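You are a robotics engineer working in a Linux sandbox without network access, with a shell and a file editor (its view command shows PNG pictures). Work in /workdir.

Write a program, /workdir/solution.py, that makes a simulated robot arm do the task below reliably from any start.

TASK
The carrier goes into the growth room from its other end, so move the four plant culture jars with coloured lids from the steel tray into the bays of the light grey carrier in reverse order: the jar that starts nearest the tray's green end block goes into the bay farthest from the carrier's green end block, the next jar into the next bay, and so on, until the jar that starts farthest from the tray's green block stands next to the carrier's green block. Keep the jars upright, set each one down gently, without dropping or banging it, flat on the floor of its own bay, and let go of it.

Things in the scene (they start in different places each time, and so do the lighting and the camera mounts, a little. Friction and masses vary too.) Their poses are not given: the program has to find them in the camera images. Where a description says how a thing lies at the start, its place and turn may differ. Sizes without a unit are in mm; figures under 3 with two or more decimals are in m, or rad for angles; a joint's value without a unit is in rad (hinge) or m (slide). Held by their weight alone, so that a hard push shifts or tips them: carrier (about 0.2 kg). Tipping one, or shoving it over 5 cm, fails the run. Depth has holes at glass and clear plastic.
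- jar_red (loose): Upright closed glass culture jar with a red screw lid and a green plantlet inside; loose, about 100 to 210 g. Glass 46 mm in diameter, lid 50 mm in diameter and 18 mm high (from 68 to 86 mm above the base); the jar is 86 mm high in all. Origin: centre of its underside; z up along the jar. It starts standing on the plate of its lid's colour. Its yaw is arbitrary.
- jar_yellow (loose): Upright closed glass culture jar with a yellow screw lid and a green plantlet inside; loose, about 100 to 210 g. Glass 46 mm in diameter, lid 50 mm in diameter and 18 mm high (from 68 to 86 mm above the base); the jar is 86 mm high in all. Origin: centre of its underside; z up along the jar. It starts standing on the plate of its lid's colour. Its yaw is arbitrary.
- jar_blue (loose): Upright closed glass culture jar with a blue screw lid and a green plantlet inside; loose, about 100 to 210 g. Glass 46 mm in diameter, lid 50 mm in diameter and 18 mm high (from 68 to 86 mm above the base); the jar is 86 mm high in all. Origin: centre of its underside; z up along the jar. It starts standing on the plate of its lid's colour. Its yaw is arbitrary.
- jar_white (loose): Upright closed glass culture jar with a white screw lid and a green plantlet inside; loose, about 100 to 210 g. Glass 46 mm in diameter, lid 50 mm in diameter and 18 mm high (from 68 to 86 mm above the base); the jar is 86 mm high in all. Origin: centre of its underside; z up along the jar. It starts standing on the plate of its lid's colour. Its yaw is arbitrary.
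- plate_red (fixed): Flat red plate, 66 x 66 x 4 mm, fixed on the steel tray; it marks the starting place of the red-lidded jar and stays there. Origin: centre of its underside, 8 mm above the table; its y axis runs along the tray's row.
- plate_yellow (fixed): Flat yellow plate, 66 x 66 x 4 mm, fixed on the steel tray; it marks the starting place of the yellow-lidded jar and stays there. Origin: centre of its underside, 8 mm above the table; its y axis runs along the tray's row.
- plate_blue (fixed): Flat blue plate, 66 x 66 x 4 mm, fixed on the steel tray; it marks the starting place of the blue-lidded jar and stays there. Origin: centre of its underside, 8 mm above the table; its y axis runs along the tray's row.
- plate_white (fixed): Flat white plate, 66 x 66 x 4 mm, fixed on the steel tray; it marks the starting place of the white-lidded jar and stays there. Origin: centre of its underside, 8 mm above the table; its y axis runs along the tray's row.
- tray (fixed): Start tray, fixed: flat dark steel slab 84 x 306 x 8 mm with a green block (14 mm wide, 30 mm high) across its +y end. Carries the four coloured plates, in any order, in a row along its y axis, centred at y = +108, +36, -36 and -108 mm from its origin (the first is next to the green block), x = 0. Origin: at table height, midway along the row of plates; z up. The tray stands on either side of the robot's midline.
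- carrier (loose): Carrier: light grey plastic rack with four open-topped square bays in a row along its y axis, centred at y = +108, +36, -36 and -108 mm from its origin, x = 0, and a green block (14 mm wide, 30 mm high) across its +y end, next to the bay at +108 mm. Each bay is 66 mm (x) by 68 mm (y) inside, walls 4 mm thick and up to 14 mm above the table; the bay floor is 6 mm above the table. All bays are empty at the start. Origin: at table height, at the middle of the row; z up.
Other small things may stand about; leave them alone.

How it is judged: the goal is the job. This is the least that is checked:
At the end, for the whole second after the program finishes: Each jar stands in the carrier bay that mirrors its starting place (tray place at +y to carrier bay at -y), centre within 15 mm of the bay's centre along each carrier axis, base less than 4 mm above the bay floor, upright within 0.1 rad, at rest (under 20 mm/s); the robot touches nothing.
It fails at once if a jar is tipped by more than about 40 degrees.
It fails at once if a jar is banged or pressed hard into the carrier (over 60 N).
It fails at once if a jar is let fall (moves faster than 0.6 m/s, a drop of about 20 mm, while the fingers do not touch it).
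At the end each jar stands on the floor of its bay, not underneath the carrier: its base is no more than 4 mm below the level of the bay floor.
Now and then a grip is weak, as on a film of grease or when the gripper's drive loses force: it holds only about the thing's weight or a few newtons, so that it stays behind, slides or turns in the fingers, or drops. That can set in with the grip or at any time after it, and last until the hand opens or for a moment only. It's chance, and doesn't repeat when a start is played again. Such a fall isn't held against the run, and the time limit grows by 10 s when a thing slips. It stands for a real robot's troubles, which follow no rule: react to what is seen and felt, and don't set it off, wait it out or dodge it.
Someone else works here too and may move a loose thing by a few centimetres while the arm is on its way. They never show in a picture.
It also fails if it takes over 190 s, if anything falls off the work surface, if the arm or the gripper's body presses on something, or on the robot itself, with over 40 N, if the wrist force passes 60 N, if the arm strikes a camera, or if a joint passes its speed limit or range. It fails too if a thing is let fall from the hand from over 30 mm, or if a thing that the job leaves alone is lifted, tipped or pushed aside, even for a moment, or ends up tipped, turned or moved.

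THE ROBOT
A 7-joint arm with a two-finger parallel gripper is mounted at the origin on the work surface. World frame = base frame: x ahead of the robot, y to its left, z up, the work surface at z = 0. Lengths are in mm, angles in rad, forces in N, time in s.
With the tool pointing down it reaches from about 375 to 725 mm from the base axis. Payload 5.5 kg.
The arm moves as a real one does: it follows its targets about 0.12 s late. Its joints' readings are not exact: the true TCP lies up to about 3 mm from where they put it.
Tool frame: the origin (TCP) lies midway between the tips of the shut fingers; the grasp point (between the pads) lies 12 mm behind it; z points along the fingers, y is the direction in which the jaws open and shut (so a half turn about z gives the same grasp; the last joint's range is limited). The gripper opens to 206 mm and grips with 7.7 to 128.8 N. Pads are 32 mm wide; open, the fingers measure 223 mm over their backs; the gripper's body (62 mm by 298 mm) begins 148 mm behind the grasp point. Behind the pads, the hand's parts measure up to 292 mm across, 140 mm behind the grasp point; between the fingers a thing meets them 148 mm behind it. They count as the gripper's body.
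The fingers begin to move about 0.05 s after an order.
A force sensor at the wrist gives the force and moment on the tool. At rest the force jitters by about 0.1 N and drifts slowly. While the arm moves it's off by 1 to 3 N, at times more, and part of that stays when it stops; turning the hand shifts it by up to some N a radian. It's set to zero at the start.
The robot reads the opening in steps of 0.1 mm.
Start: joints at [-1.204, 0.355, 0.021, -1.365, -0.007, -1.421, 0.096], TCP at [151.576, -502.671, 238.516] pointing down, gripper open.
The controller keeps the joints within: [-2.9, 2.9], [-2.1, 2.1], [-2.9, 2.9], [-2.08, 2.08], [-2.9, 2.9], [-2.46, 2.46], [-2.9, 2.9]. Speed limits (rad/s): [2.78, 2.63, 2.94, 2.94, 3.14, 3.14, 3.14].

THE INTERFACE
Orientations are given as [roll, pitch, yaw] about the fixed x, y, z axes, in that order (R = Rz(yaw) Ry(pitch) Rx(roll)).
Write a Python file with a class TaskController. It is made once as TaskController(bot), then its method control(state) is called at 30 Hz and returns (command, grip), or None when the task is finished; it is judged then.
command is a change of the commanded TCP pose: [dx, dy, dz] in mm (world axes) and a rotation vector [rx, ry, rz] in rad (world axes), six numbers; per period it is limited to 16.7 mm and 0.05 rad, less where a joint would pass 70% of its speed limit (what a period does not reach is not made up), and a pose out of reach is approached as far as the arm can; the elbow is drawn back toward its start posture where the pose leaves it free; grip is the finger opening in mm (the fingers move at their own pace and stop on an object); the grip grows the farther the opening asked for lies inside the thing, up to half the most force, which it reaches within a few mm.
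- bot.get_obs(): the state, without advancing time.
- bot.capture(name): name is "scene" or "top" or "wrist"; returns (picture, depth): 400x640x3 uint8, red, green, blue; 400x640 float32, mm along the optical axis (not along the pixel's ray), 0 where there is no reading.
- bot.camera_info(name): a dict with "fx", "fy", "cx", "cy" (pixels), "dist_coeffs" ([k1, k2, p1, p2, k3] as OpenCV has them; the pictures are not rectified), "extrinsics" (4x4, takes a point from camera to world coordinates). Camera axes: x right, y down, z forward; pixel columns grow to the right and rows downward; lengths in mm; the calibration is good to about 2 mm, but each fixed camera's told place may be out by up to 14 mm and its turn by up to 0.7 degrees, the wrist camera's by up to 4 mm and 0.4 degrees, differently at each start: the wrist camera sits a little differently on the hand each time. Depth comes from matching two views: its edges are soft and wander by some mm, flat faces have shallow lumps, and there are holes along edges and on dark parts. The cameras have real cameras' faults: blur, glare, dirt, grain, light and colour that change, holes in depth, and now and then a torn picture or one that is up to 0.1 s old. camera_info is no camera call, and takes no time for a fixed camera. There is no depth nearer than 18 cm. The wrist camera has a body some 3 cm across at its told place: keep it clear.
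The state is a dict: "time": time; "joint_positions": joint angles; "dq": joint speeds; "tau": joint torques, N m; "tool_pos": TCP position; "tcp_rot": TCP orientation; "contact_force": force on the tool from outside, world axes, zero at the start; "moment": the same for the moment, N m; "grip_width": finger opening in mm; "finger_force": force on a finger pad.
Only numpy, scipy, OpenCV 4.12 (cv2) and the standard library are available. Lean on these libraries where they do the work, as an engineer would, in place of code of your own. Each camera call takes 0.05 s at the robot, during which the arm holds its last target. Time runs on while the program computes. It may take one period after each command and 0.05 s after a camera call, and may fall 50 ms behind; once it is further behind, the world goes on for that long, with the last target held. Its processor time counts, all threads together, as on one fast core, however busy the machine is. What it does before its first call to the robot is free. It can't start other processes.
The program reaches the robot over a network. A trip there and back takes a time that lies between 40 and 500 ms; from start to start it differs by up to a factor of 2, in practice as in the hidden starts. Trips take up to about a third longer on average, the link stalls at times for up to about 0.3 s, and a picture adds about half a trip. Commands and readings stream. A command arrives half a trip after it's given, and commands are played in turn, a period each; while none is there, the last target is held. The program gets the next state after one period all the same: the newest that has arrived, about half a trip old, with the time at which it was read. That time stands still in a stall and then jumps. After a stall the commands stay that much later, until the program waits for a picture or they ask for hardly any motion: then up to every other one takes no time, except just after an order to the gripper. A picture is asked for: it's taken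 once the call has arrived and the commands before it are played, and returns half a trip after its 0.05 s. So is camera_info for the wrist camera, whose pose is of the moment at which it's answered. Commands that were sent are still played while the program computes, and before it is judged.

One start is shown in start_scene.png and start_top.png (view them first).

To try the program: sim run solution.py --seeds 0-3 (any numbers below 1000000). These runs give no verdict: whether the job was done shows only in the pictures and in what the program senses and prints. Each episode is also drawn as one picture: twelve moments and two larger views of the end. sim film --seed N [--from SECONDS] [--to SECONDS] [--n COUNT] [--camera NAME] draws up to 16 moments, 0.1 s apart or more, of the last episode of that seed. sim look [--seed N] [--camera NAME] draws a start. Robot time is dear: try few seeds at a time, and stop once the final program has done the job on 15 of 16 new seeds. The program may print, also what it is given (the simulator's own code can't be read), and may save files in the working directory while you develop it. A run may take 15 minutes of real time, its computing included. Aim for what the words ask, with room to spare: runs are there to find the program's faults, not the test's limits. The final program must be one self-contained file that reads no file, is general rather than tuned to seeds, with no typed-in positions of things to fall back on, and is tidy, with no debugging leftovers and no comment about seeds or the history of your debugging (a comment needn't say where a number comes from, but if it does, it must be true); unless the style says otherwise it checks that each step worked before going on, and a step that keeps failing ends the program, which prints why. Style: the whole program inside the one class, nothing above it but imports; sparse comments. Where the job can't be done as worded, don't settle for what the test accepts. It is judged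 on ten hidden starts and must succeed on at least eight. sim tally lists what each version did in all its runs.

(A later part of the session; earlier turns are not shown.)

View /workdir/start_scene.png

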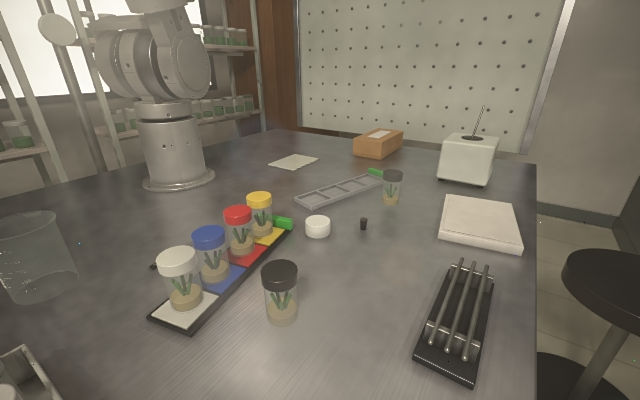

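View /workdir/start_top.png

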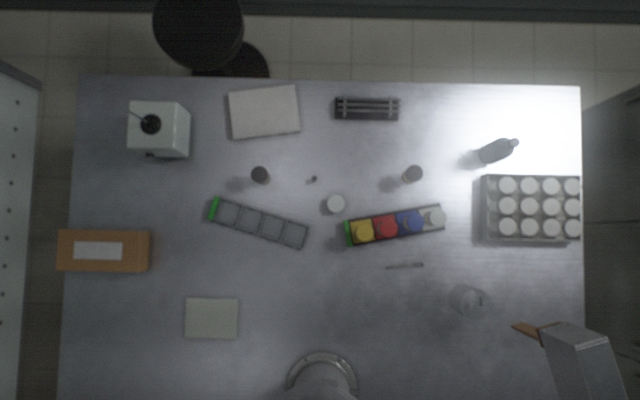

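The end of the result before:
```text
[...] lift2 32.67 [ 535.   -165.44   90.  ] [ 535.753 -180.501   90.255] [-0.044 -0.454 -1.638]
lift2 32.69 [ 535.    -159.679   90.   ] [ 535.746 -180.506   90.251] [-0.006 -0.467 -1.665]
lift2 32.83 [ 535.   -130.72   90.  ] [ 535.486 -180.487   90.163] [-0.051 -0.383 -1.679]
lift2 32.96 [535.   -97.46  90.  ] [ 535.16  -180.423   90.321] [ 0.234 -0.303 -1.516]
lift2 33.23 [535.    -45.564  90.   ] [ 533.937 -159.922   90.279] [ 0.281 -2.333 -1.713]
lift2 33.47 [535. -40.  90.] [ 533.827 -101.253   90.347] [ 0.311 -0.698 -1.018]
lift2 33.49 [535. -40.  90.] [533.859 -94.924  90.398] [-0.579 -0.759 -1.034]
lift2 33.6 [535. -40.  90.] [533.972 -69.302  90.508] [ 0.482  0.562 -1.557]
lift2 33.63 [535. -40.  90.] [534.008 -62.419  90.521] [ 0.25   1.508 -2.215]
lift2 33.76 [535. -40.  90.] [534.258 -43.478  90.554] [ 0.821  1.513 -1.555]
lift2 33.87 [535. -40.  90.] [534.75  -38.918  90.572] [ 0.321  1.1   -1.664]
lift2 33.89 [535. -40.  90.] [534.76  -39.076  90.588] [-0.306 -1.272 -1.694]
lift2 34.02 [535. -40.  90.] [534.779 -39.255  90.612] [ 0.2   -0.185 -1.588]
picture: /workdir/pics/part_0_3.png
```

```bash
cd /workdir; cat > solution.py <<'E'
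import itertools
from types import SimpleNamespace

import cv2
import numpy as np
from scipy import ndimage, optimize
from scipy.sparse import csgraph
from scipy.spatial.transform import Rotation


class TaskController:
    """Moves four culture jars from the tray into the carrier, in reverse order.

    The top camera gives the layout, the wrist camera guides and checks every step.
    Jars travel low and round obstacles, so that one that slips lands upright.
    Units: mm, rad, N, s. A row's pose is (x, y, turn about z).
    """

    RATE = 30
    UP = np.array([0.0, 0.0, 1.0])
    ROW = np.array([108.0, 36.0, -36.0, -108.0])
    ROW_END, BLOCK_MID, BLOCK_TOP = 146.0, 153.0, 30.0
    TRAY_HALF, PLATE_TOP = 42.0, 12.0
    CARRIER_HALF, BAY_FLOOR, WALL_TOP = 37.0, 6.0, 14.0
    JAR_HEIGHT, LID_RADIUS = 86.0, 25.0
    REACH = (385.0, 715.0)

    GRASP_DEPTH = 18.0
    CARRY_HEIGHT = 33.0
    HOVER_HEIGHT = 140.0
    CARRY_FORCE, LIGHT_FORCE, GRIP_STIFFNESS = 20.0, 7.0, 21.0
    BUMP_FORCE, TOUCH_FORCE = 14.0, 2.5
    MAX_TRIES = 5

    CELL = 4.0
    GRID_CORNER = np.array([120.0, -700.0])
    GRID_SHAPE = (200, 350)

    class Retry(Exception):
        """A step went wrong and may be tried again."""

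    class Abort(Exception):
        """The job cannot go on."""

    def __init__(self, bot):
        self.bot = bot
        self.model = self._carrier_model()
        self.jars, self.strangers = [], []
        self.held = None
        self.steps = self._job()

    def control(self, state):
        self.state = state
        try:
            command = next(self.steps)
        except StopIteration:
            return None
        except (self.Abort, self.Retry) as why:
            self._say(f"stopped, job not done: {why}")
            return None
        return command, self.grip

    def _say(self, text):
        print(f"[{self.state['time']:5.1f} s] {text}")

    # The job

    def _job(self):
        self.pos, self.rot = self._tool_pose()
        self.yaw = self.state["tcp_rot"][2]
        self.grip = 84.0
        yield from self._insist(self._read_layout)
        yield from self._insist(self._survey_tray)
        # Filling toward the camera's side keeps the next bay in its view.
        order = sorted(self.jars, key=lambda jar: -self._bay(jar)[1])
        for _ in range(3):
            for jar in order:
                if jar.seat is None:
                    yield from self._insist(self._transfer, jar)
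            yield from self._insist(self._inspect)
            if all(jar.seat is not None for jar in order):
                self._say("done: all four jars stand in their bays")
                return
        raise self.Abort("the jars do not stay in their bays")

    def _insist(self, step, *args):
        for _ in range(self.MAX_TRIES):
            try:
                return (yield from step(*args))
            except self.Retry as why:
                reason = str(why)
                self._say(f"trying again: {reason}")
        raise self.Abort(f"{self.MAX_TRIES} tries failed, the last because {reason}")

    def _transfer(self, jar):
        if self.held:
            yield from self._check_hold()
        else:
            yield from self._approach(jar)
            if self._in_carrier(jar.lid) and (yield from self._confirm_seat(jar)):
                return
            yield from self._pick(jar)
        yield from self._carry_beside_bay(jar)
        yield from self._enter_bay(jar)
        yield from self._set_down(self.BAY_FLOOR)
        if not (yield from self._confirm_seat(jar)):
            raise self.Retry(f"{jar.name} does not stand flat in its bay")

    def _survey_tray(self):
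        """Ties the top camera's map to the arm, by the lids that both cameras see."""
        yield from self._view_row(self.tray)
        lids = self._find_lids((yield from self._photograph()))
        pairs = self._match(self.jars, lids)
        if len(pairs) < 3:
            raise self.Retry("the wrist camera does not see the row of jars")
        shift = np.median([seen.lid[:2] - jar.lid[:2] for jar, seen in pairs], axis=0)
        self.map_shift = shift
        for place in [self.tray, self.carrier] + [j.lid for j in self.jars + self.strangers]:
            place[:2] += shift
        self._track(lids)

    def _inspect(self):
        yield from self._view_row(self.carrier)
        view = yield from self._look()
        self._locate_carrier(view)
        for jar in self.jars:
            if not jar.seen:
                raise self.Retry(f"{jar.name} is not seen in the carrier")
            if not self._judge_seat(jar):
                self._say(f"{jar.name} is out of place")

    def _view_row(self, row):
        yaw = self._reachable_yaw(row[:2], self._row_yaw(row))
        yield from self._travel(row[:2] - 45 * self._heading(yaw), 240.0, yaw)

    def _approach(self, jar):
        """Finds the jar from a little behind it, where its neighbours show too."""
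        for height in (self.HOVER_HEIGHT, 240.0):
            yaw = self._reachable_yaw(jar.lid[:2], self._grasp_yaw(jar))
            yield from self._travel(jar.lid[:2] - 45 * self._heading(yaw), height, yaw)
            yield from self._look()
            if jar.seen:
                return
        raise self.Retry(f"{jar.name} is not seen standing anywhere near")

    def _pick(self, jar):
        yield from self._straddle(jar)
        gripped_at = self._in_tool(jar.lid)
        ground = jar.lid[2] - self.JAR_HEIGHT * jar.axis[2]
        self.grip = 2 * self.LID_RADIUS - self.CARRY_FORCE / self.GRIP_STIFFNESS - 0.15
        yield from self._wait(3.0, lambda: self.state["grip_width"] < 2 * self.LID_RADIUS + 0.3)
        yield from self._wait(0.5, lambda: self.state["finger_force"] > 0.7 * self.CARRY_FORCE)
        if (self.state["finger_force"] < 0.4 * self.CARRY_FORCE
                or abs(self.state["grip_width"] - 2 * self.LID_RADIUS) > 3):
            yield from self._let_go()
            raise self.Retry(f"no firm grip on {jar.name}")
        self.held, self.hold_lid, self.hold_axis = jar, gripped_at, -self.UP
        lift = max(self.CARRY_HEIGHT - ground, 20.0)
        yield from self._move(self.pos + lift * self.UP, speed=60)
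        _, slid = yield from self._check_hold()
        if slid:
            yield from self._set_down(ground)
            raise self.Retry(f"{jar.name} slid as it was lifted")

    def _straddle(self, jar):
        """Brings the open fingers down on both sides of the lid."""
        for _ in range(4):
            aim = jar.lid.copy()
            yaw, self.grip = self._choose_grasp(jar)
            axis = jar.axis
            rot = self._turn(self.UP, axis) * self._down(yaw)
            yield from self._move(aim + 16 * axis, rot, yaw)
            yield from self._look_at(jar)
            if np.linalg.norm(jar.lid - aim) > 5:
                continue
            aim = jar.lid.copy()
            yield from self._move(aim - self.GRASP_DEPTH * axis, speed=45)
            yield from self._look_at(jar)
            if np.linalg.norm(jar.lid - aim) < 5:
                return
            yield from self._move(self.pos + 45 * axis, speed=80)
        raise self.Retry(f"cannot line up with {jar.name}")

    def _carry_beside_bay(self, jar):
        for _ in range(3):
            bay = self._bay(jar)
            yaw = self._reachable_yaw(bay, self._row_yaw(self.carrier))
            for leg, (xy, height) in enumerate(self._route(jar, yaw)):
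                yield from self._carry(xy, height, yaw if leg else self.yaw)
            view, slid = yield from self._check_hold()
            if slid and not self._rough(self._base()[:2]):
                yield from self._set_down(0.0)
                raise self.Retry(f"{jar.name} slid on the way, set down for a new grip")
            self._locate_carrier(view)
            if abs(self._local(self.carrier, self._base()[:2])[1] - jar.bay) < 10:
                return
            self._say("the carrier is not where it was")
        raise self.Retry("the carrier keeps moving")

    def _enter_bay(self, jar):
        for _ in range(4):
            bay = self._bay(jar)
            yaw = self._reachable_yaw(bay, self._row_yaw(self.carrier))
            height, _ = self._legs(self._base()[:2], bay, jar, yaw)
            yield from self._carry(bay, height, yaw, speed=120)
            view, _ = yield from self._check_hold()
            self._locate_carrier(view)
            if np.linalg.norm(self._bay(jar) - self._base()[:2]) < 6:
                height = min(self._base()[2], self.CARRY_HEIGHT)
                yield from self._move_jar(self._bay(jar), height, self.yaw, 80)
                return
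        raise self.Retry(f"cannot line {jar.name} up with its bay")

    def _set_down(self, ground):
        """Lowers the jar by feel. The light grip lets it slide rather than be pressed."""
        jar = self.held
        for _ in range(3):
            base = self._base()
            if base[2] > ground + 3:
                yield from self._move_jar(base[:2], ground + 3, self.yaw, 30)
            yield from self._settle()
            self.grip += max(self.state["finger_force"] - self.LIGHT_FORCE, 0) / self.GRIP_STIFFNESS
            yield from self._wait(0.2)
            if (yield from self._creep(7.0)):
                break
            yield from self._check_hold()
            if jar.lid[2] - self.JAR_HEIGHT < ground + 2:
                break
        else:
            raise self.Abort(f"{jar.name} meets no floor")
        yield from self._let_go()

    def _creep(self, distance, speed=3.5):
        rest = self.state["contact_force"][2]
        step = speed / self.RATE
        for tick in range(int(distance / step) + self.RATE):
            if self.state["contact_force"][2] - rest > self.TOUCH_FORCE:
                return True
            yield self._step_to(self.pos - (step if tick * step < distance else 0) * self.UP, self.rot)
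        return False

    def _let_go(self):
        self.held = None
        self.grip = 68.0
        yield from self._wait(3.0, lambda: self.state["grip_width"] > 60)
        if self.state["grip_width"] < 60:
            raise self.Abort("the gripper does not open")
        yield from self._move(self.pos - 40 * self.rot.apply(self.UP), speed=100)

    def _check_hold(self):
        """Measures the jar's pose in the hand. Returns the view and whether it has slid."""
        jar = self.held
        jar.lid = self._base() + self.JAR_HEIGHT * self.UP
        for _ in range(3):
            view = yield from self._look()
            yield from self._feel_for_loss()
            if jar.seen:
                lid, axis = self._in_tool(jar.lid), self._tool_pose()[1].inv().apply(jar.axis)
                if np.hypot(*axis[:2]) < 0.06:
                    axis = -self.UP
                slid = lid[2] - self.hold_lid[2] > 3.5 or np.linalg.norm(axis - self.hold_axis) > 0.08
                self.hold_lid, self.hold_axis = lid, axis
                return view, slid
        raise self.Retry(f"{jar.name} is felt but not seen in the hand")

    def _feel_for_loss(self):
        if self.held and self.state["finger_force"] < 0.05 and self.state["grip_width"] < self.grip + 0.2:
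            jar, self.held = self.held, None
            jar.lid = np.append(self.state["tool_pos"][:2], self.JAR_HEIGHT)
            jar.axis = self.UP
            yield from self._move(self.pos + 35 * self.UP, speed=100)
            self.grip = 68.0
            raise self.Retry(f"{jar.name} slipped out of the hand")

    def _confirm_seat(self, jar):
        yield from self._travel(jar.lid[:2] - 30 * self._heading(self.yaw), self.HOVER_HEIGHT, self.yaw)
        self._locate_carrier((yield from self._look_at(jar)))
        if self._judge_seat(jar):
            self._say(f"{jar.name} stands in its bay, "
                      f"{np.linalg.norm(jar.seat - [0, jar.bay]):.1f} mm off centre")
        return jar.seat is not None

    def _judge_seat(self, jar):
        seat = self._local(self.carrier, jar.lid[:2])
        good = (np.abs(seat - [0, jar.bay]).max() < 12 and jar.axis[2] > np.cos(0.08)
                and abs(jar.lid[2] - self.JAR_HEIGHT - self.BAY_FLOOR) < 3.5)
        jar.seat = seat if good else None
        return good

    # Motion

    def _step_to(self, pos, rot):
        command = np.append(pos - self.pos, (rot * self.rot.inv()).as_rotvec())
        self.pos, self.rot = pos, rot
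        return command

    def _wait(self, seconds, until=lambda: False):
        for _ in range(round(seconds * self.RATE)):
            if until():
                return
            yield np.zeros(6)

    def _settle(self):
        yield from self._wait(2.0, lambda: np.linalg.norm(self.state["tool_pos"] - self.pos) < 2
                              and np.abs(self.state["dq"]).max() < 0.015)

    def _move(self, pos, rot=None, yaw=None, speed=200.0, accel=550.0):
        """A smooth straight move that backs off at a bump and ends if the jar is lost."""
        start, start_rot = self.pos, self.rot
        turn = np.zeros(3) if rot is None else (rot * start_rot.inv()).as_rotvec()
        self.yaw = self.yaw if yaw is None else yaw
        length, angle = np.linalg.norm(pos - start), np.linalg.norm(turn)
        seconds = max(1.5 * length / speed, np.sqrt(6 * length / accel), 1.5 * angle, np.sqrt(2 * angle))
        rest = np.array(self.state["contact_force"])
        trail = [(start, start_rot)]
        for t in np.linspace(0, 1, int(seconds * self.RATE) + 2)[1:]:
            yield from self._feel_for_loss()
            if np.linalg.norm(self.state["contact_force"] - rest) > self.BUMP_FORCE:
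                for pose in reversed(trail[-self.RATE:]):
                    yield self._step_to(*pose)
                yield from self._wait(1.0)
                raise self.Retry("the hand bumped into something")
            share = t * t * (3 - 2 * t)
            trail.append((start + share * (pos - start), Rotation.from_rotvec(share * turn) * start_rot))
            yield self._step_to(*trail[-1])

    def _travel(self, xy, height, yaw):
        """Moves the empty hand above everything on its way."""
        radius = np.linalg.norm(xy)
        xy = xy * np.clip(radius, *self.REACH) / radius
        path = np.linspace(self.pos[:2], xy, 60)
        safe = np.clip(self._read_map(self.clutter, path).max() + 20, 112, 240)
        if self.pos[2] < safe:
            yield from self._move(np.append(self.pos[:2], safe))
        yield from self._move(np.append(xy, max(height, safe)), self._down(yaw), yaw, speed=330)

    def _carry(self, xy, height, yaw, speed=220.0):
        base = self._base()
        if abs(base[2] - height) > 4 or self.rot.apply(self.hold_axis)[2] < np.cos(0.05):
            yield from self._move_jar(base[:2], height, self.yaw, 120)
        yield from self._move_jar(xy, height, yaw, speed)

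    def _move_jar(self, xy, height, yaw, speed):
        """Takes the held jar's base to a point, upright however it sits in the fingers."""
        rot = self._down(yaw)
        rot = self._turn(rot.apply(self.hold_axis), self.UP) * rot
        pos = np.append(xy, height + self.JAR_HEIGHT) - rot.apply(self.hold_lid)
        yield from self._move(pos, rot, yaw, speed)

    # Planning

    def _route(self, jar, yaw):
        """The lowest and safest legs, as (end, height), to a place beside the jar's bay."""
        start, bay = self._base()[:2], self._bay(jar)
        offsets = np.array([-130, -105, -80, 80, 105, 130.0])[:, None]
        lanes = bay + offsets * self._heading(self.carrier[2])
        exits = start + offsets * self._heading(self.yaw + np.pi / 2)
        low, high = np.minimum(start, bay) - 150, np.maximum(start, bay) + 151
        vias = np.mgrid[low[0]:high[0]:60, low[1]:high[1]:80].reshape(2, -1).T
        nodes = np.vstack([start, lanes, exits, vias])
        height, cost = self._legs(nodes[:, None], nodes[None], jar)
        height[0], cost[0] = self._legs(start, nodes, jar, self.yaw)
        total, before = csgraph.dijkstra(cost + 120, indices=0, return_predecessors=True)
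        last_leg = self._legs(lanes, bay, jar, yaw)[1] + 400 * self._rough(lanes)
        node = 1 + np.argmin(total[1:1 + len(lanes)] + last_leg)
        legs = []
        while node:
            legs.insert(0, (nodes[node], height[before[node], node]))
            node = before[node]
        return legs

    def _legs(self, start, end, jar, yaw=None):
        """Height needed and cost of straight carries; with no yaw, the hand may turn."""
        share = np.linspace(0, 1, 40)[:, None]
        path = start[..., None, :] + share * (end - start)[..., None, :]
        need = np.maximum(self._read_map(self.clutter, path) + 14, self.CARRY_HEIGHT)
        risk = 2.0 * self._rough(path)
        for row in (self.tray, self.carrier):
            across, along = np.moveaxis(self._local(row, path), -1, 0)
            near = (np.abs(across) < self.TRAY_HALF + 35) & (np.abs(along - self.BLOCK_MID) < 36)
            need = np.maximum(need, near * (self.BLOCK_TOP + 12))
        for other in self.jars:
            if other is jar:
                continue
            offset = path - other.lid[:2]
            if yaw is None:
                gap = np.linalg.norm(offset, axis=-1) - 2 * self.LID_RADIUS - 16
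            else:
                ahead, aside = offset @ self._heading(yaw), offset @ self._heading(yaw + np.pi / 2)
                gap = np.hypot(ahead, np.maximum(np.abs(aside) - 13, 0)) - 2 * self.LID_RADIUS
            need = np.maximum(need, (gap < 8) * (other.lid[2] + 16))
            risk += np.clip(45 - gap, 0, 45) / 10
        radius = np.linalg.norm(path, axis=-1)
        risk += 10 * np.abs(radius - np.clip(radius, *self.REACH))
        height = need.max(axis=-1)
        length = np.linalg.norm(end - start, axis=-1)
        extra = height - self.CARRY_HEIGHT
        return height, length * (1 + risk.mean(axis=-1) + extra / 12) + 3 * extra

    def _rough(self, xy):
        """Whether a jar there would not have bare table under it."""
        rough = self._read_map(self.litter, xy) > 0
        for row, half in ((self.tray, self.TRAY_HALF), (self.carrier, self.CARRIER_HALF)):
            rough = rough | self._on_row(row, xy, half, self.LID_RADIUS)
        return rough

    def _choose_grasp(self, jar):
        """The yaw and opening that leave room for both fingers."""
        liked = self._reachable_yaw(jar.lid[:2], self._grasp_yaw(jar))
        others = np.array([j.lid[:2] for j in self.jars + self.strangers if j is not jar])
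        options = []
        for turn, opening in itertools.product(np.arange(-16, 17) * 0.1, (84.0, 64.0)):
            yaw = self._reachable_yaw(jar.lid[:2], liked + turn)
            sides = np.array([-1, 1]) * (opening / 2 + 5)
            tips = self._world([*jar.lid[:2], yaw], np.array(list(itertools.product((-16, 0, 16), sides))))
            room = min(np.linalg.norm(tips[:, None] - others, axis=-1).min() - self.LID_RADIUS,
                       self._read_map(self.room, tips).min()) - 5
            options.append((max(12 - room, 0) + 4 * abs(yaw - liked) - opening / 10, yaw, opening, room))
        _, yaw, opening, room = min(options)
        if room < 1:
            raise self.Retry(f"there is no room for the fingers beside {jar.name}")
        return yaw, opening

    def _grasp_yaw(self, jar):
        return self._row_yaw(min(self.tray, self.carrier, key=lambda row: np.linalg.norm(row[:2] - jar.lid[:2])))

    # Geometry

    @staticmethod
    def _row_yaw(row):
        """The tool's yaw that puts the jaws across a row."""
        return (row[2] - np.pi / 2) % np.pi - np.pi

    @staticmethod
    def _reachable_yaw(xy, yaw):
        """Keeps the last joint inside its range."""
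        bearing = np.arctan2(xy[1], xy[0])
        return np.clip(yaw, bearing - 2.5, bearing + 2.5)

    @staticmethod
    def _heading(angle):
        return np.array([np.cos(angle), np.sin(angle)])

    @staticmethod
    def _down(yaw):
        return Rotation.from_euler("xyz", [np.pi, 0, yaw])

    @staticmethod
    def _turn(source, target):
        return Rotation.align_vectors([target], [source])[0]

    @staticmethod
    def _local(row, xy):
        c, s = np.cos(row[2]), np.sin(row[2])
        return (xy - np.asarray(row[:2])) @ np.array([[c, -s], [s, c]])

    @staticmethod
    def _world(row, xy):
        c, s = np.cos(row[2]), np.sin(row[2])
        return xy @ np.array([[c, s], [-s, c]]) + row[:2]

    def _on_row(self, row, xy, half, margin):
        return np.all(np.abs(self._local(row, xy) - [0, 7]) < [half + margin, self.BLOCK_MID + margin], axis=-1)

    def _in_carrier(self, point):
        return self._on_row(self.carrier, point[:2], self.CARRIER_HALF, 0)

    def _bay(self, jar):
        return self._world(self.carrier, np.array([0, jar.bay]))

    def _base(self):
        return self.pos + self.rot.apply(self.hold_lid - self.JAR_HEIGHT * self.hold_axis)

    def _tool_pose(self):
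        return np.array(self.state["tool_pos"], float), Rotation.from_euler("xyz", self.state["tcp_rot"])

    def _in_tool(self, points):
        pos, rot = self._tool_pose()
        return (points - pos) @ rot.as_matrix()

    def _cells(self, xy):
        index = np.floor((xy - self.GRID_CORNER) / self.CELL).astype(int)
        return tuple(np.moveaxis(np.clip(index, 0, np.array(self.GRID_SHAPE) - 1), -1, 0))

    def _cell_centre(self, index):
        return self.GRID_CORNER + (np.asarray(index) + 0.5) * self.CELL

    def _raster(self, xy, values, combine=np.add):
        grid = np.zeros(self.GRID_SHAPE, np.float32)
        combine.at(grid, self._cells(xy), np.asarray(values, np.float32))
        grid[[0, -1]] = grid[:, [0, -1]] = 0
        return grid

    def _read_map(self, grid, xy):
        return grid[self._cells(xy - self.map_shift)]

    def _disk(self, radius, span=None):
        n = int((span or radius) / self.CELL)
        return (np.hypot(*np.mgrid[-n:n + 1, -n:n + 1]) * self.CELL <= radius).astype(np.uint8)

    # Perception

    def _read_layout(self):
        yield from self._wait(0.1)
        wrist = self.bot.camera_info("wrist")
        self.state = self.bot.get_obs()
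        pos, rot = self._tool_pose()
        mount = np.array(wrist["extrinsics"])
        self.wrist = wrist
        self.mount = rot.inv().apply(mount[:3, 3] - pos), rot.inv() * Rotation.from_matrix(mount[:3, :3])
        self.finger_offset = None

        top = self.bot.camera_info("top")
        pose = np.array(top["extrinsics"])
        view = self._cloud(*self.bot.capture("top"), top, pose[:3, 3], Rotation.from_matrix(pose[:3, :3]), 1)
        self._find_tray(view)
        beside = ~self._on_row(self.tray, view.xyz[:, :2], self.TRAY_HALF, 15)
        self.carrier = self._fit_carrier(view, beside, np.radians(np.arange(0, 360, 4)))
        self._map_clutter(view)

    def _find_tray(self, view):
        lids = self._find_lids(view)
        raised = [lid for lid in lids if abs(lid.lid[2] - self.JAR_HEIGHT - self.PLATE_TOP) < 6]
        rows = []
        for four in itertools.combinations(raised, 4):
            xy = np.array([lid.lid[:2] for lid in four])
            axis = np.linalg.svd(xy - xy.mean(0))[2][0]
            for direction in (axis, -axis):
                row = np.append(xy.mean(0), np.arctan2(direction[1], direction[0]) - np.pi / 2)
                rank = np.argsort(-xy @ direction)
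                if np.abs(self._local(row, xy[rank]) - np.c_[np.zeros(4), self.ROW]).max() < 16:
                    at_end = np.all(np.abs(self._local(row, view.xyz[:, :2]) - [0, self.BLOCK_MID]) < [45, 18], 1)
                    rgb = view.rgb[at_end & (np.abs(view.xyz[:, 2] - self.BLOCK_TOP) < 10)]
                    green = np.sum(rgb[:, 1] > 1.04 * rgb[:, [0, 2]].max(axis=1))
                    rows.append((green + 0.2 * len(rgb), row, [four[i] for i in rank]))
        score, self.tray, self.jars = max(rows, key=lambda row: row[0], default=(0, None, []))
        if score < 10:
            raise self.Retry("no row of four jars with a green end block is seen")
        self.strangers = [lid for lid in lids if all(lid is not jar for jar in self.jars)]
        for number, jar in enumerate(self.jars):
            jar.name, jar.bay, jar.seat = f"jar {number + 1}", -self.ROW[number], None

    def _map_clutter(self, view):
        """Maps all else on the table. Patches without depth count as tall glassware."""
        glass = ndimage.binary_opening(view.holes, np.ones((4, 4)))
        rays = view.rays[glass]
        glass_xy = (view.eye - rays * view.eye[2] / rays[:, 2:])[:, :2]
        points = np.vstack([view.xyz, np.c_[glass_xy, np.full(len(glass_xy), 130.0)]])
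        keep = (points[:, 2] < 230) & ~self._on_row(self.tray, points[:, :2], self.TRAY_HALF, 10)
        keep &= ~self._on_row(self.carrier, points[:, :2], self.CARRIER_HALF, 10)
        for jar in self.jars:
            sight = points - view.eye
            at_lid = view.eye + sight * (jar.lid[2] - 6 - view.eye[2]) / sight[:, 2:]
            keep &= np.linalg.norm(at_lid[:, :2] - jar.lid[:2], axis=1) > self.LID_RADIUS + 12
        xy, z = points[keep, :2], points[keep, 2]
        tops = self._raster(xy, z, np.maximum)
        mean = cv2.blur(self._raster(xy, z), (3, 3)) / (cv2.blur(self._raster(xy, z * 0 + 1), (3, 3)) + 0.2)
        self.clutter = cv2.dilate(tops, self._disk(52))
        self.litter = cv2.dilate((mean - cv2.medianBlur(mean, 5) > 1.8) * np.uint8(1) | (mean > 4), self._disk(32))
        self.room = ndimage.distance_transform_edt(tops < 60) * self.CELL
        self.map_shift = np.zeros(2)

    def _photograph(self):
        """A wrist view taken at rest, without the fingers."""
        for _ in range(4):
            yield from self._wait(0.4)
            picture, depth = self.bot.capture("wrist")
            self.state = self.bot.get_obs()
            if np.abs(self.state["dq"]).max() < 0.02:
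                break
        pos, rot = self._tool_pose()
        if np.linalg.norm(pos - self.pos) > 4 or (rot * self.rot.inv()).magnitude() > 0.02:
            self.pos, self.rot = pos, rot
        view = self._cloud(picture, depth, self.wrist, pos + rot.apply(self.mount[0]), rot * self.mount[1], 2)
        half = self.state["grip_width"] / 2
        if self.finger_offset is None:
            self.finger_offset = self._finger_offset(self._in_tool(view.xyz), half)
        view.xyz -= rot.apply(self.finger_offset)
        x, y, z = self._in_tool(view.xyz).T
        hand = (z < -65) | ((z < 10) & (np.abs(x) < 24) & (np.abs(np.abs(y) - half - 8) < 10))
        view.xyz, view.rgb, view.area = view.xyz[~hand], view.rgb[~hand], view.area[~hand]
        return view

    def _finger_offset(self, points, half):
        """The wrist camera's mounting error, from where it shows the pads' edges."""
        x, y, z = points.T
        pads = (z > -55) & (z < -15) & (np.abs(x) < 30) & (np.abs(np.abs(y) - half) < 18)
        left, right = pads & (y < 0), pads & (y > 0)
        if min(left.sum(), right.sum()) < 30:
            return np.zeros(3)
        middle = (np.percentile(y[left], 95) + np.percentile(y[right], 5)) / 2
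        return np.clip([np.percentile(x[pads], 96) - 16, middle, 0], -6, 6)

    def _look(self):
        view = yield from self._photograph()
        self._track(self._find_lids(view))
        return view

    def _look_at(self, jar):
        for _ in range(2):
            view = yield from self._look()
            if jar.seen:
                return view
        raise self.Retry(f"{jar.name} is out of sight")

    def _cloud(self, picture, depth, lens, eye, rot, stride):
        """World points, levelled so that the table lies at z = 0."""
        v, u = np.mgrid[0:depth.shape[0]:stride, 0:depth.shape[1]:stride]
        depth = depth[::stride, ::stride]
        rays = np.dstack([(u - lens["cx"]) / lens["fx"], (v - lens["cy"]) / lens["fy"], np.ones(u.shape)])
        rays = rays @ rot.as_matrix().T
        valid = depth > 0
        sight = rays[valid] * depth[valid, None]
        table = sight[np.abs(sight[:, 2] + eye[2]) < 35][::7]
        if len(table) < 300:
            raise self.Retry("the picture shows too little of the table")
        plane, _ = self._fit_plane(table, (15, 8, 4, 2.5, 2.5))
        normal = self._normal(plane)
        level = self._turn(normal, self.UP).as_matrix().T
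        eye = np.append(eye[:2], -plane[2] * normal[2])
        return SimpleNamespace(xyz=eye + sight @ level, rgb=picture[::stride, ::stride][valid],
                               area=(stride * depth[valid] / lens["fx"]) ** 2,
                               eye=eye, rays=rays @ level, holes=~valid)

    @staticmethod
    def _fit_plane(points, tolerances):
        terms = np.c_[points[:, :2], np.ones(len(points))]
        plane = np.array([0, 0, np.median(points[:, 2])])
        for tolerance in tolerances:
            inside = np.abs(terms @ plane - points[:, 2]) < tolerance
            plane = np.linalg.lstsq(terms[inside], points[inside, 2], rcond=None)[0]
        return plane, inside

    @staticmethod
    def _normal(plane):
        normal = np.append(-plane[:2], 1)
        return normal / np.linalg.norm(normal)

    def _find_lids(self, view):
        """Flat discs of a lid's size, with their centre, axis and tint."""
        high = (view.xyz[:, 2] > 66) & (view.xyz[:, 2] < 260)
        xyz, rgb, area = view.xyz[high], view.rgb[high], view.area[high]
        disc = self._disk(self.LID_RADIUS, 38).astype(np.float32)
        ring = self._disk(38) - self._disk(31, 38).astype(np.float32)
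        cover = self._raster(xyz[:, :2], area / self.CELL ** 2)
        score = cv2.filter2D(cover, -1, disc / disc.sum() - ring / ring.sum())
        lids = []
        for peak in np.argwhere((score > 0.4) & (score == ndimage.maximum_filter(score, 11))):
            centre = self._cell_centre(peak)
            near = np.linalg.norm(xyz[:, :2] - centre, axis=1) < 33
            points = xyz[near] - np.append(centre, 0)
            if len(points) < 40:
                continue
            plane, top = self._fit_plane(points, (12, 6, 4, 3, 3))
            if area[near][top].sum() < 900:
                continue
            rim = cv2.convexHull(points[top, :2].astype(np.float32))[:, 0].astype(float)
            fit = optimize.least_squares(lambda c: np.linalg.norm(rim - c[:2], axis=1) - c[2],
                                         [0, 0, self.LID_RADIUS], loss="soft_l1", f_scale=0.7)
            middle = fit.x[:2]
            if not 19 < fit.x[2] < 29 or any(np.linalg.norm(l.lid[:2] - centre - middle) < 30 for l in lids):
                continue
            core = top & (np.linalg.norm(points[:, :2] - middle, axis=1) < 20)
            plane, _ = self._fit_plane(points[core], (12, 4))
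            axis = self._normal(plane)
            colour = np.median(rgb[near][core], axis=0) + 5
            lids.append(SimpleNamespace(lid=np.append(centre + middle, plane @ [*middle, 1]),
                                        axis=axis if axis[2] < np.cos(0.06) else self.UP,
                                        tint=colour / colour.sum()))
        return lids

    @staticmethod
    def _match(known, lids):
        cost = np.array([[np.linalg.norm(a.lid[:2] - b.lid[:2]) + 100 * np.linalg.norm(a.tint - b.tint)
                          for b in lids] for a in known]).reshape(len(known), len(lids))
        rows, columns = optimize.linear_sum_assignment(np.minimum(cost, 85))
        return [(known[r], lids[c]) for r, c in zip(rows, columns) if cost[r, c] < 85]

    def _track(self, lids):
        for jar in self.jars:
            jar.seen = False
        for jar, seen in self._match(self.jars + self.strangers, lids):
            jar.lid, jar.axis, jar.tint, jar.seen = seen.lid, seen.axis, seen.tint, True

    def _locate_carrier(self, view):
        near = self._on_row(self.carrier, view.xyz[:, :2], self.CARRIER_HALF, 90)
        near &= ~self._on_row(self.tray, view.xyz[:, :2], self.TRAY_HALF, 6)
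        turns = self.carrier[2] + np.radians(np.arange(-21, 22, 3))
        self.carrier = self._fit_carrier(view, near, turns, self.carrier)
        for jar in self.jars:
            if jar.seat is not None and not jar.seen:
                jar.lid[:2] = self._world(self.carrier, jar.seat)

    def _carrier_model(self):
        """The carrier's height map, 1 mm a cell, as softly as depth shows it."""
        x, y = np.mgrid[-70:71, -190:191]
        model = self.WALL_TOP * ((np.abs(x) <= self.CARRIER_HALF) & (np.abs(y) <= self.ROW_END))
        for bay in self.ROW:
            model[(np.abs(x) <= 33) & (np.abs(y - bay) < 34)] = self.BAY_FLOOR
        model[(np.abs(x) <= self.CARRIER_HALF) & (np.abs(y - self.BLOCK_MID) <= 7)] = self.BLOCK_TOP
        return ndimage.gaussian_filter(model, 2.0)

    def _fit_carrier(self, view, use, turns, last=None):
        """Searches for the carrier's outline, then fits its height map to the points."""
        use = use & (np.abs(view.xyz[:, 2] - 15) < 23)
        xy, z, area = view.xyz[use, :2], view.xyz[use, 2], view.area[use]
        weight = area / self.CELL ** 2
        low = self._raster(xy, weight * np.select([z < 3, z < 17], [-1.0, 1.0], 0))
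        high = self._raster(xy, weight * np.where(z > 22, 1.0, -0.5))
        cells = np.moveaxis(np.indices(self.GRID_SHAPE), 0, -1)
        centres = self._cell_centre(cells)
        if last is None:
            penalty = 1e6 * (np.abs(np.linalg.norm(centres, axis=-1) - np.mean(self.REACH)) > 230)
        else:
            shift = np.linalg.norm(centres - last[:2], axis=-1)
            penalty = 0.15 * shift + 1e6 * (shift > 75)
        window = ndimage.find_objects(ndimage.maximum_filter(penalty < 1e6, 91).astype(int))[0]
        stencil = np.moveaxis(np.mgrid[-43:44, -43:44], 0, -1) * self.CELL
        best = (-np.inf, None)
        for turn in turns:
            across, along = np.moveaxis(self._local([0, 0, turn], stencil), -1, 0)
            body = (np.abs(across) < self.CARRIER_HALF) & (np.abs(along) < self.ROW_END)
            around = (np.abs(across) < self.CARRIER_HALF + 12) & (np.abs(along + 6) < self.ROW_END + 6)
            block = (np.abs(across) < self.CARRIER_HALF) & (np.abs(along - self.BLOCK_MID) < 7)
            score = (cv2.filter2D(low[window], -1, 1.5 * body - 0.5 * around, borderType=cv2.BORDER_CONSTANT)
                     + cv2.filter2D(high[window], -1, 3.0 * block, borderType=cv2.BORDER_CONSTANT)
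                     - penalty[window] - (0 if last is None else 30 * abs(turn - last[2])))
            peak = np.unravel_index(np.argmax(score), score.shape)
            if score[peak] > best[0]:
                best = score[peak], np.append(centres[window][peak], turn)
        guess = best[1]
        near = np.flatnonzero(self._on_row(guess, xy, self.CARRIER_HALF, 14))
        if area[near].sum() < 2000:
            raise self.Retry("the carrier is not seen")
        near = near[::len(near) // 5000 + 1]

        def misfit(pose):
            cell = self._local(pose, xy[near]) + np.array(self.model.shape) // 2
            return ndimage.map_coordinates(self.model, cell.T, order=1) - z[near]

        fit = optimize.least_squares(misfit, guess, loss="soft_l1", f_scale=2.0,
                                     x_scale=[1, 1, 0.01], xtol=1e-5, max_nfev=25)
        inside = self._on_row(fit.x, xy[near], self.CARRIER_HALF, 0)
        if inside.sum() < 100 or np.mean(np.abs(fit.fun[inside]) < 3.5) < 0.6:
            raise self.Retry("what is seen does not match the carrier")
        return fit.x
E
cat > off.py <<'E'
import pickle,glob,time,numpy as np,cv2
from solution import TaskController as T
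from scipy.spatial.transform import Rotation
np.set_printoptions(precision=2,suppress=True,linewidth=150)
class Bot:
    def __init__(s,o): s.o=o
    def camera_info(s,n): return s.o[n][2]
    def capture(s,n): return s.o[n][:2]
    def get_obs(s): return s.o['st']
ims=[]
for f in sorted(glob.glob('d/s*.pkl')):
    o=pickle.load(open(f,'rb'));c=T(Bot(o));c.state=o['st'];t=time.process_time()
    list(c._read_layout());print(time.process_time()-t,c.tray,c.carrier,[j.lid for j in c.jars],len(c.strangers))
    im=np.dstack([np.clip(c.clutter*2,0,255),c.litter*80,(c.room==0)*255]).astype('u1');im=cv2.resize(im,None,fx=2.5,fy=2.5,interpolation=0)
    px=lambda p:tuple(((np.array(p[:2])-c.GRID_CORNER)/4*2.5)[::-1].astype(int).tolist())
    for r in (c.tray,c.carrier): cv2.polylines(im,[np.array([px(c._world(r,np.array(q))) for q in [(-40,-146),(40,-146),(40,160),(-40,160)]])],True,(255,255,255))
    for j in sorted(c.jars,key=lambda j:-c._bay(j)[1]):
        c.yaw,g=c._choose_grasp(j);c.pos=j.lid.copy();c.rot=c._down(c.yaw);c.hold_lid=np.zeros(3);c.hold_axis=-c.UP
        t=time.process_time();L=c._route(j,c._row_yaw(c.carrier));print('  ',round(time.process_time()-t,2),round(c.yaw,2),g,[(a.round().tolist(),round(float(h))) for a,h in L])
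        cv2.polylines(im,[np.array([px(j.lid)]+[px(a) for a,h in L]+[px(c._bay(j))])],False,(0,255,255))
        j.lid=np.append(c._bay(j),92)
    ims.append(im)
cv2.imwrite('v.png',np.vstack([np.hstack(ims[:2]),np.hstack(ims[2:4])]))
log,shots=pickle.load(open('d/ex.pkl','rb'))
o=pickle.load(open(sorted(glob.glob('d/s*.pkl'))[0],'rb'));b=Bot(o);c=T(b);c.state=o['st'];list(c._read_layout())
for k,(im,d,ci,st) in enumerate(shots):
    o['wrist']=(im,d,ci);o['st']=st;c.state=st;c.pos,c.rot=c._tool_pose();t=time.process_time()
    g=c._look()
    try:
        while 1: next(g)
    except StopIteration as e: v=e.value
    print(k,round(time.process_time()-t,3),c.finger_offset,[(l.lid,l.axis[2]) for l in c._find_lids(v)])
    if k>4:
        t=time.process_time();c._locate_carrier(v);print('   carrier',c.carrier,time.process_time()-t)
E
python3 off.py
```

View /workdir/v.png

```text
1.021554899 [518.77 168.95   0.03] [ 434.14 -277.48    6.08] [array([514.28, 279.1 ,  97.4 ]), array([520.17, 202.3 ,  97.23]), array([519.2 , 129.61,  97.44]), array([521.43,  64.78,  97.01])] 14
   0.04 -1.54 84.0 [([546.0, -82.0], 33), ([534.0, -188.0], 42)]
   0.05 -1.54 84.0 [([411.0, 8.0], 33), ([339.0, -221.0], 33)]
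   0.09 -1.54 84.0 [([300.0, -286.0], 33)]
   0.1 -1.54 84.0 [([285.0, -357.0], 33)]
0.9322609069999999 [ 551.39 -246.76   -0.29] [587.32 187.29   0.13] [array([ 586.63, -139.35,   97.11]), array([ 558.27, -212.21,   96.98]), array([ 538.74, -283.62,   96.85]), array([ 521.93, -351.85,   96.95])] 14
   0.06 -1.86 84.0 [([432.0, -342.0], 33), ([372.0, 138.0], 33), ([494.0, 284.0], 33)]
   0.06 -1.86 84.0 [([414.0, -246.0], 33), ([389.0, 46.0], 33), ([503.0, 212.0], 33)]
   0.04 -1.86 84.0 [([434.0, -175.0], 33), ([588.0, 38.0], 33), ([513.0, 141.0], 33)]
   0.03 -1.86 84.0 [([687.0, -170.0], 33), ([681.0, 91.0], 33)]
0.929025362 [ 514.35 -219.99   -0.26] [550.18 182.1    6.01] [array([ 541.41, -116.55,   97.78]), array([ 522.51, -184.4 ,   97.42]), array([ 507.99, -258.71,   96.43]), array([ 485.48, -320.31,   97.6 ])] 13
   0.09 -1.83 84.0 [([335.0, -310.0], 33), ([395.0, 10.0], 48), ([503.0, 308.0], 33)]
   0.04 -1.83 84.0 [([358.0, -169.0], 33), ([418.0, 71.0], 48), ([483.0, 239.0], 33)]
   0.03 -1.83 84.0 [([373.0, -174.0], 33), ([415.0, 183.0], 48)]
   0.03 -1.83 84.0 [([598.0, 56.0], 42)]
0.9684538260000002 [489.08 238.48   0.27] [ 542.78 -153.32    6.23] [array([461.88, 341.67,  98.21]), array([478.88, 270.7 ,  98.5 ]), array([499.29, 201.08,  97.59]), array([516.27, 140.46,  98.53])] 15
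   0.02 -1.3 84.0 [([654.0, -51.0], 42)]
   0.03 -1.3 84.0 [([649.0, 133.0], 33), ([650.0, -123.0], 41)]
   0.06 -1.3 84.0 [([389.0, 141.0], 33), ([389.0, -99.0], 49), ([461.0, -185.0], 33)]
   0.08 -1.3 84.0 [([432.0, 149.0], 33), ([432.0, -91.0], 49), ([432.0, -255.0], 33)]
0 0.019 [-0.29  0.    0.  ] [(array([518.38,  64.01,  97.86]), np.float64(1.0)), (array([516.88, 130.45,  97.88]), np.float64(1.0)), (array([516.61, 202.01,  98.02]), np.float64(1.0)), (array([655.19, 111.09,  85.86]), np.float64(1.0))]
1 0.016 [-0.29  0.    0.  ] [(array([517.91,  63.54,  97.96]), np.float64(1.0)), (array([517.08, 129.53,  97.85]), np.float64(1.0)), (array([655.89, 110.46,  85.84]), np.float64(1.0))]
2 0.016 [-0.29  0.    0.  ] [(array([518.05,  63.58,  97.94]), np.float64(1.0)), (array([516.83, 130.04,  97.85]), np.float64(1.0)), (array([655.64, 111.  ,  85.86]), np.float64(1.0))]
3 0.016 [-0.29  0.    0.  ] [(array([518.28,  63.74,  97.95]), np.float64(1.0)), (array([517.39, 129.87,  97.84]), np.float64(1.0)), (array([655.86, 111.06,  85.86]), np.float64(1.0))]
4 0.016 [-0.29  0.    0.  ] [(array([517.52,  63.18,  97.92]), np.float64(1.0)), (array([518.06, 130.43, 118.81]), np.float64(1.0)), (array([655.1 , 110.68,  85.82]), np.float64(1.0))]
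5 0.014 [-0.29  0.    0.  ] [(array([ 534.87, -179.39,  210.56]), np.float64(1.0)), (array([ 566.48, -271.81,   85.94]), np.float64(1.0))]
   carrier [ 433.59 -249.87    6.08] 0.04646766600000074
6 0.015 [-0.29  0.    0.  ] [(array([ 536.27, -179.39,  121.61]), np.float64(1.0)), (array([ 567.06, -272.39,   85.95]), np.float64(1.0))]
   carrier [ 428.48 -279.08    6.08] 0.05053048899999979
7 0.013 [-0.29  0.    0.  ] [(array([535.08, -39.69, 122.  ]), np.float64(1.0))]
   carrier [ 428.15 -278.35    6.07] 0.046348756000000435
```

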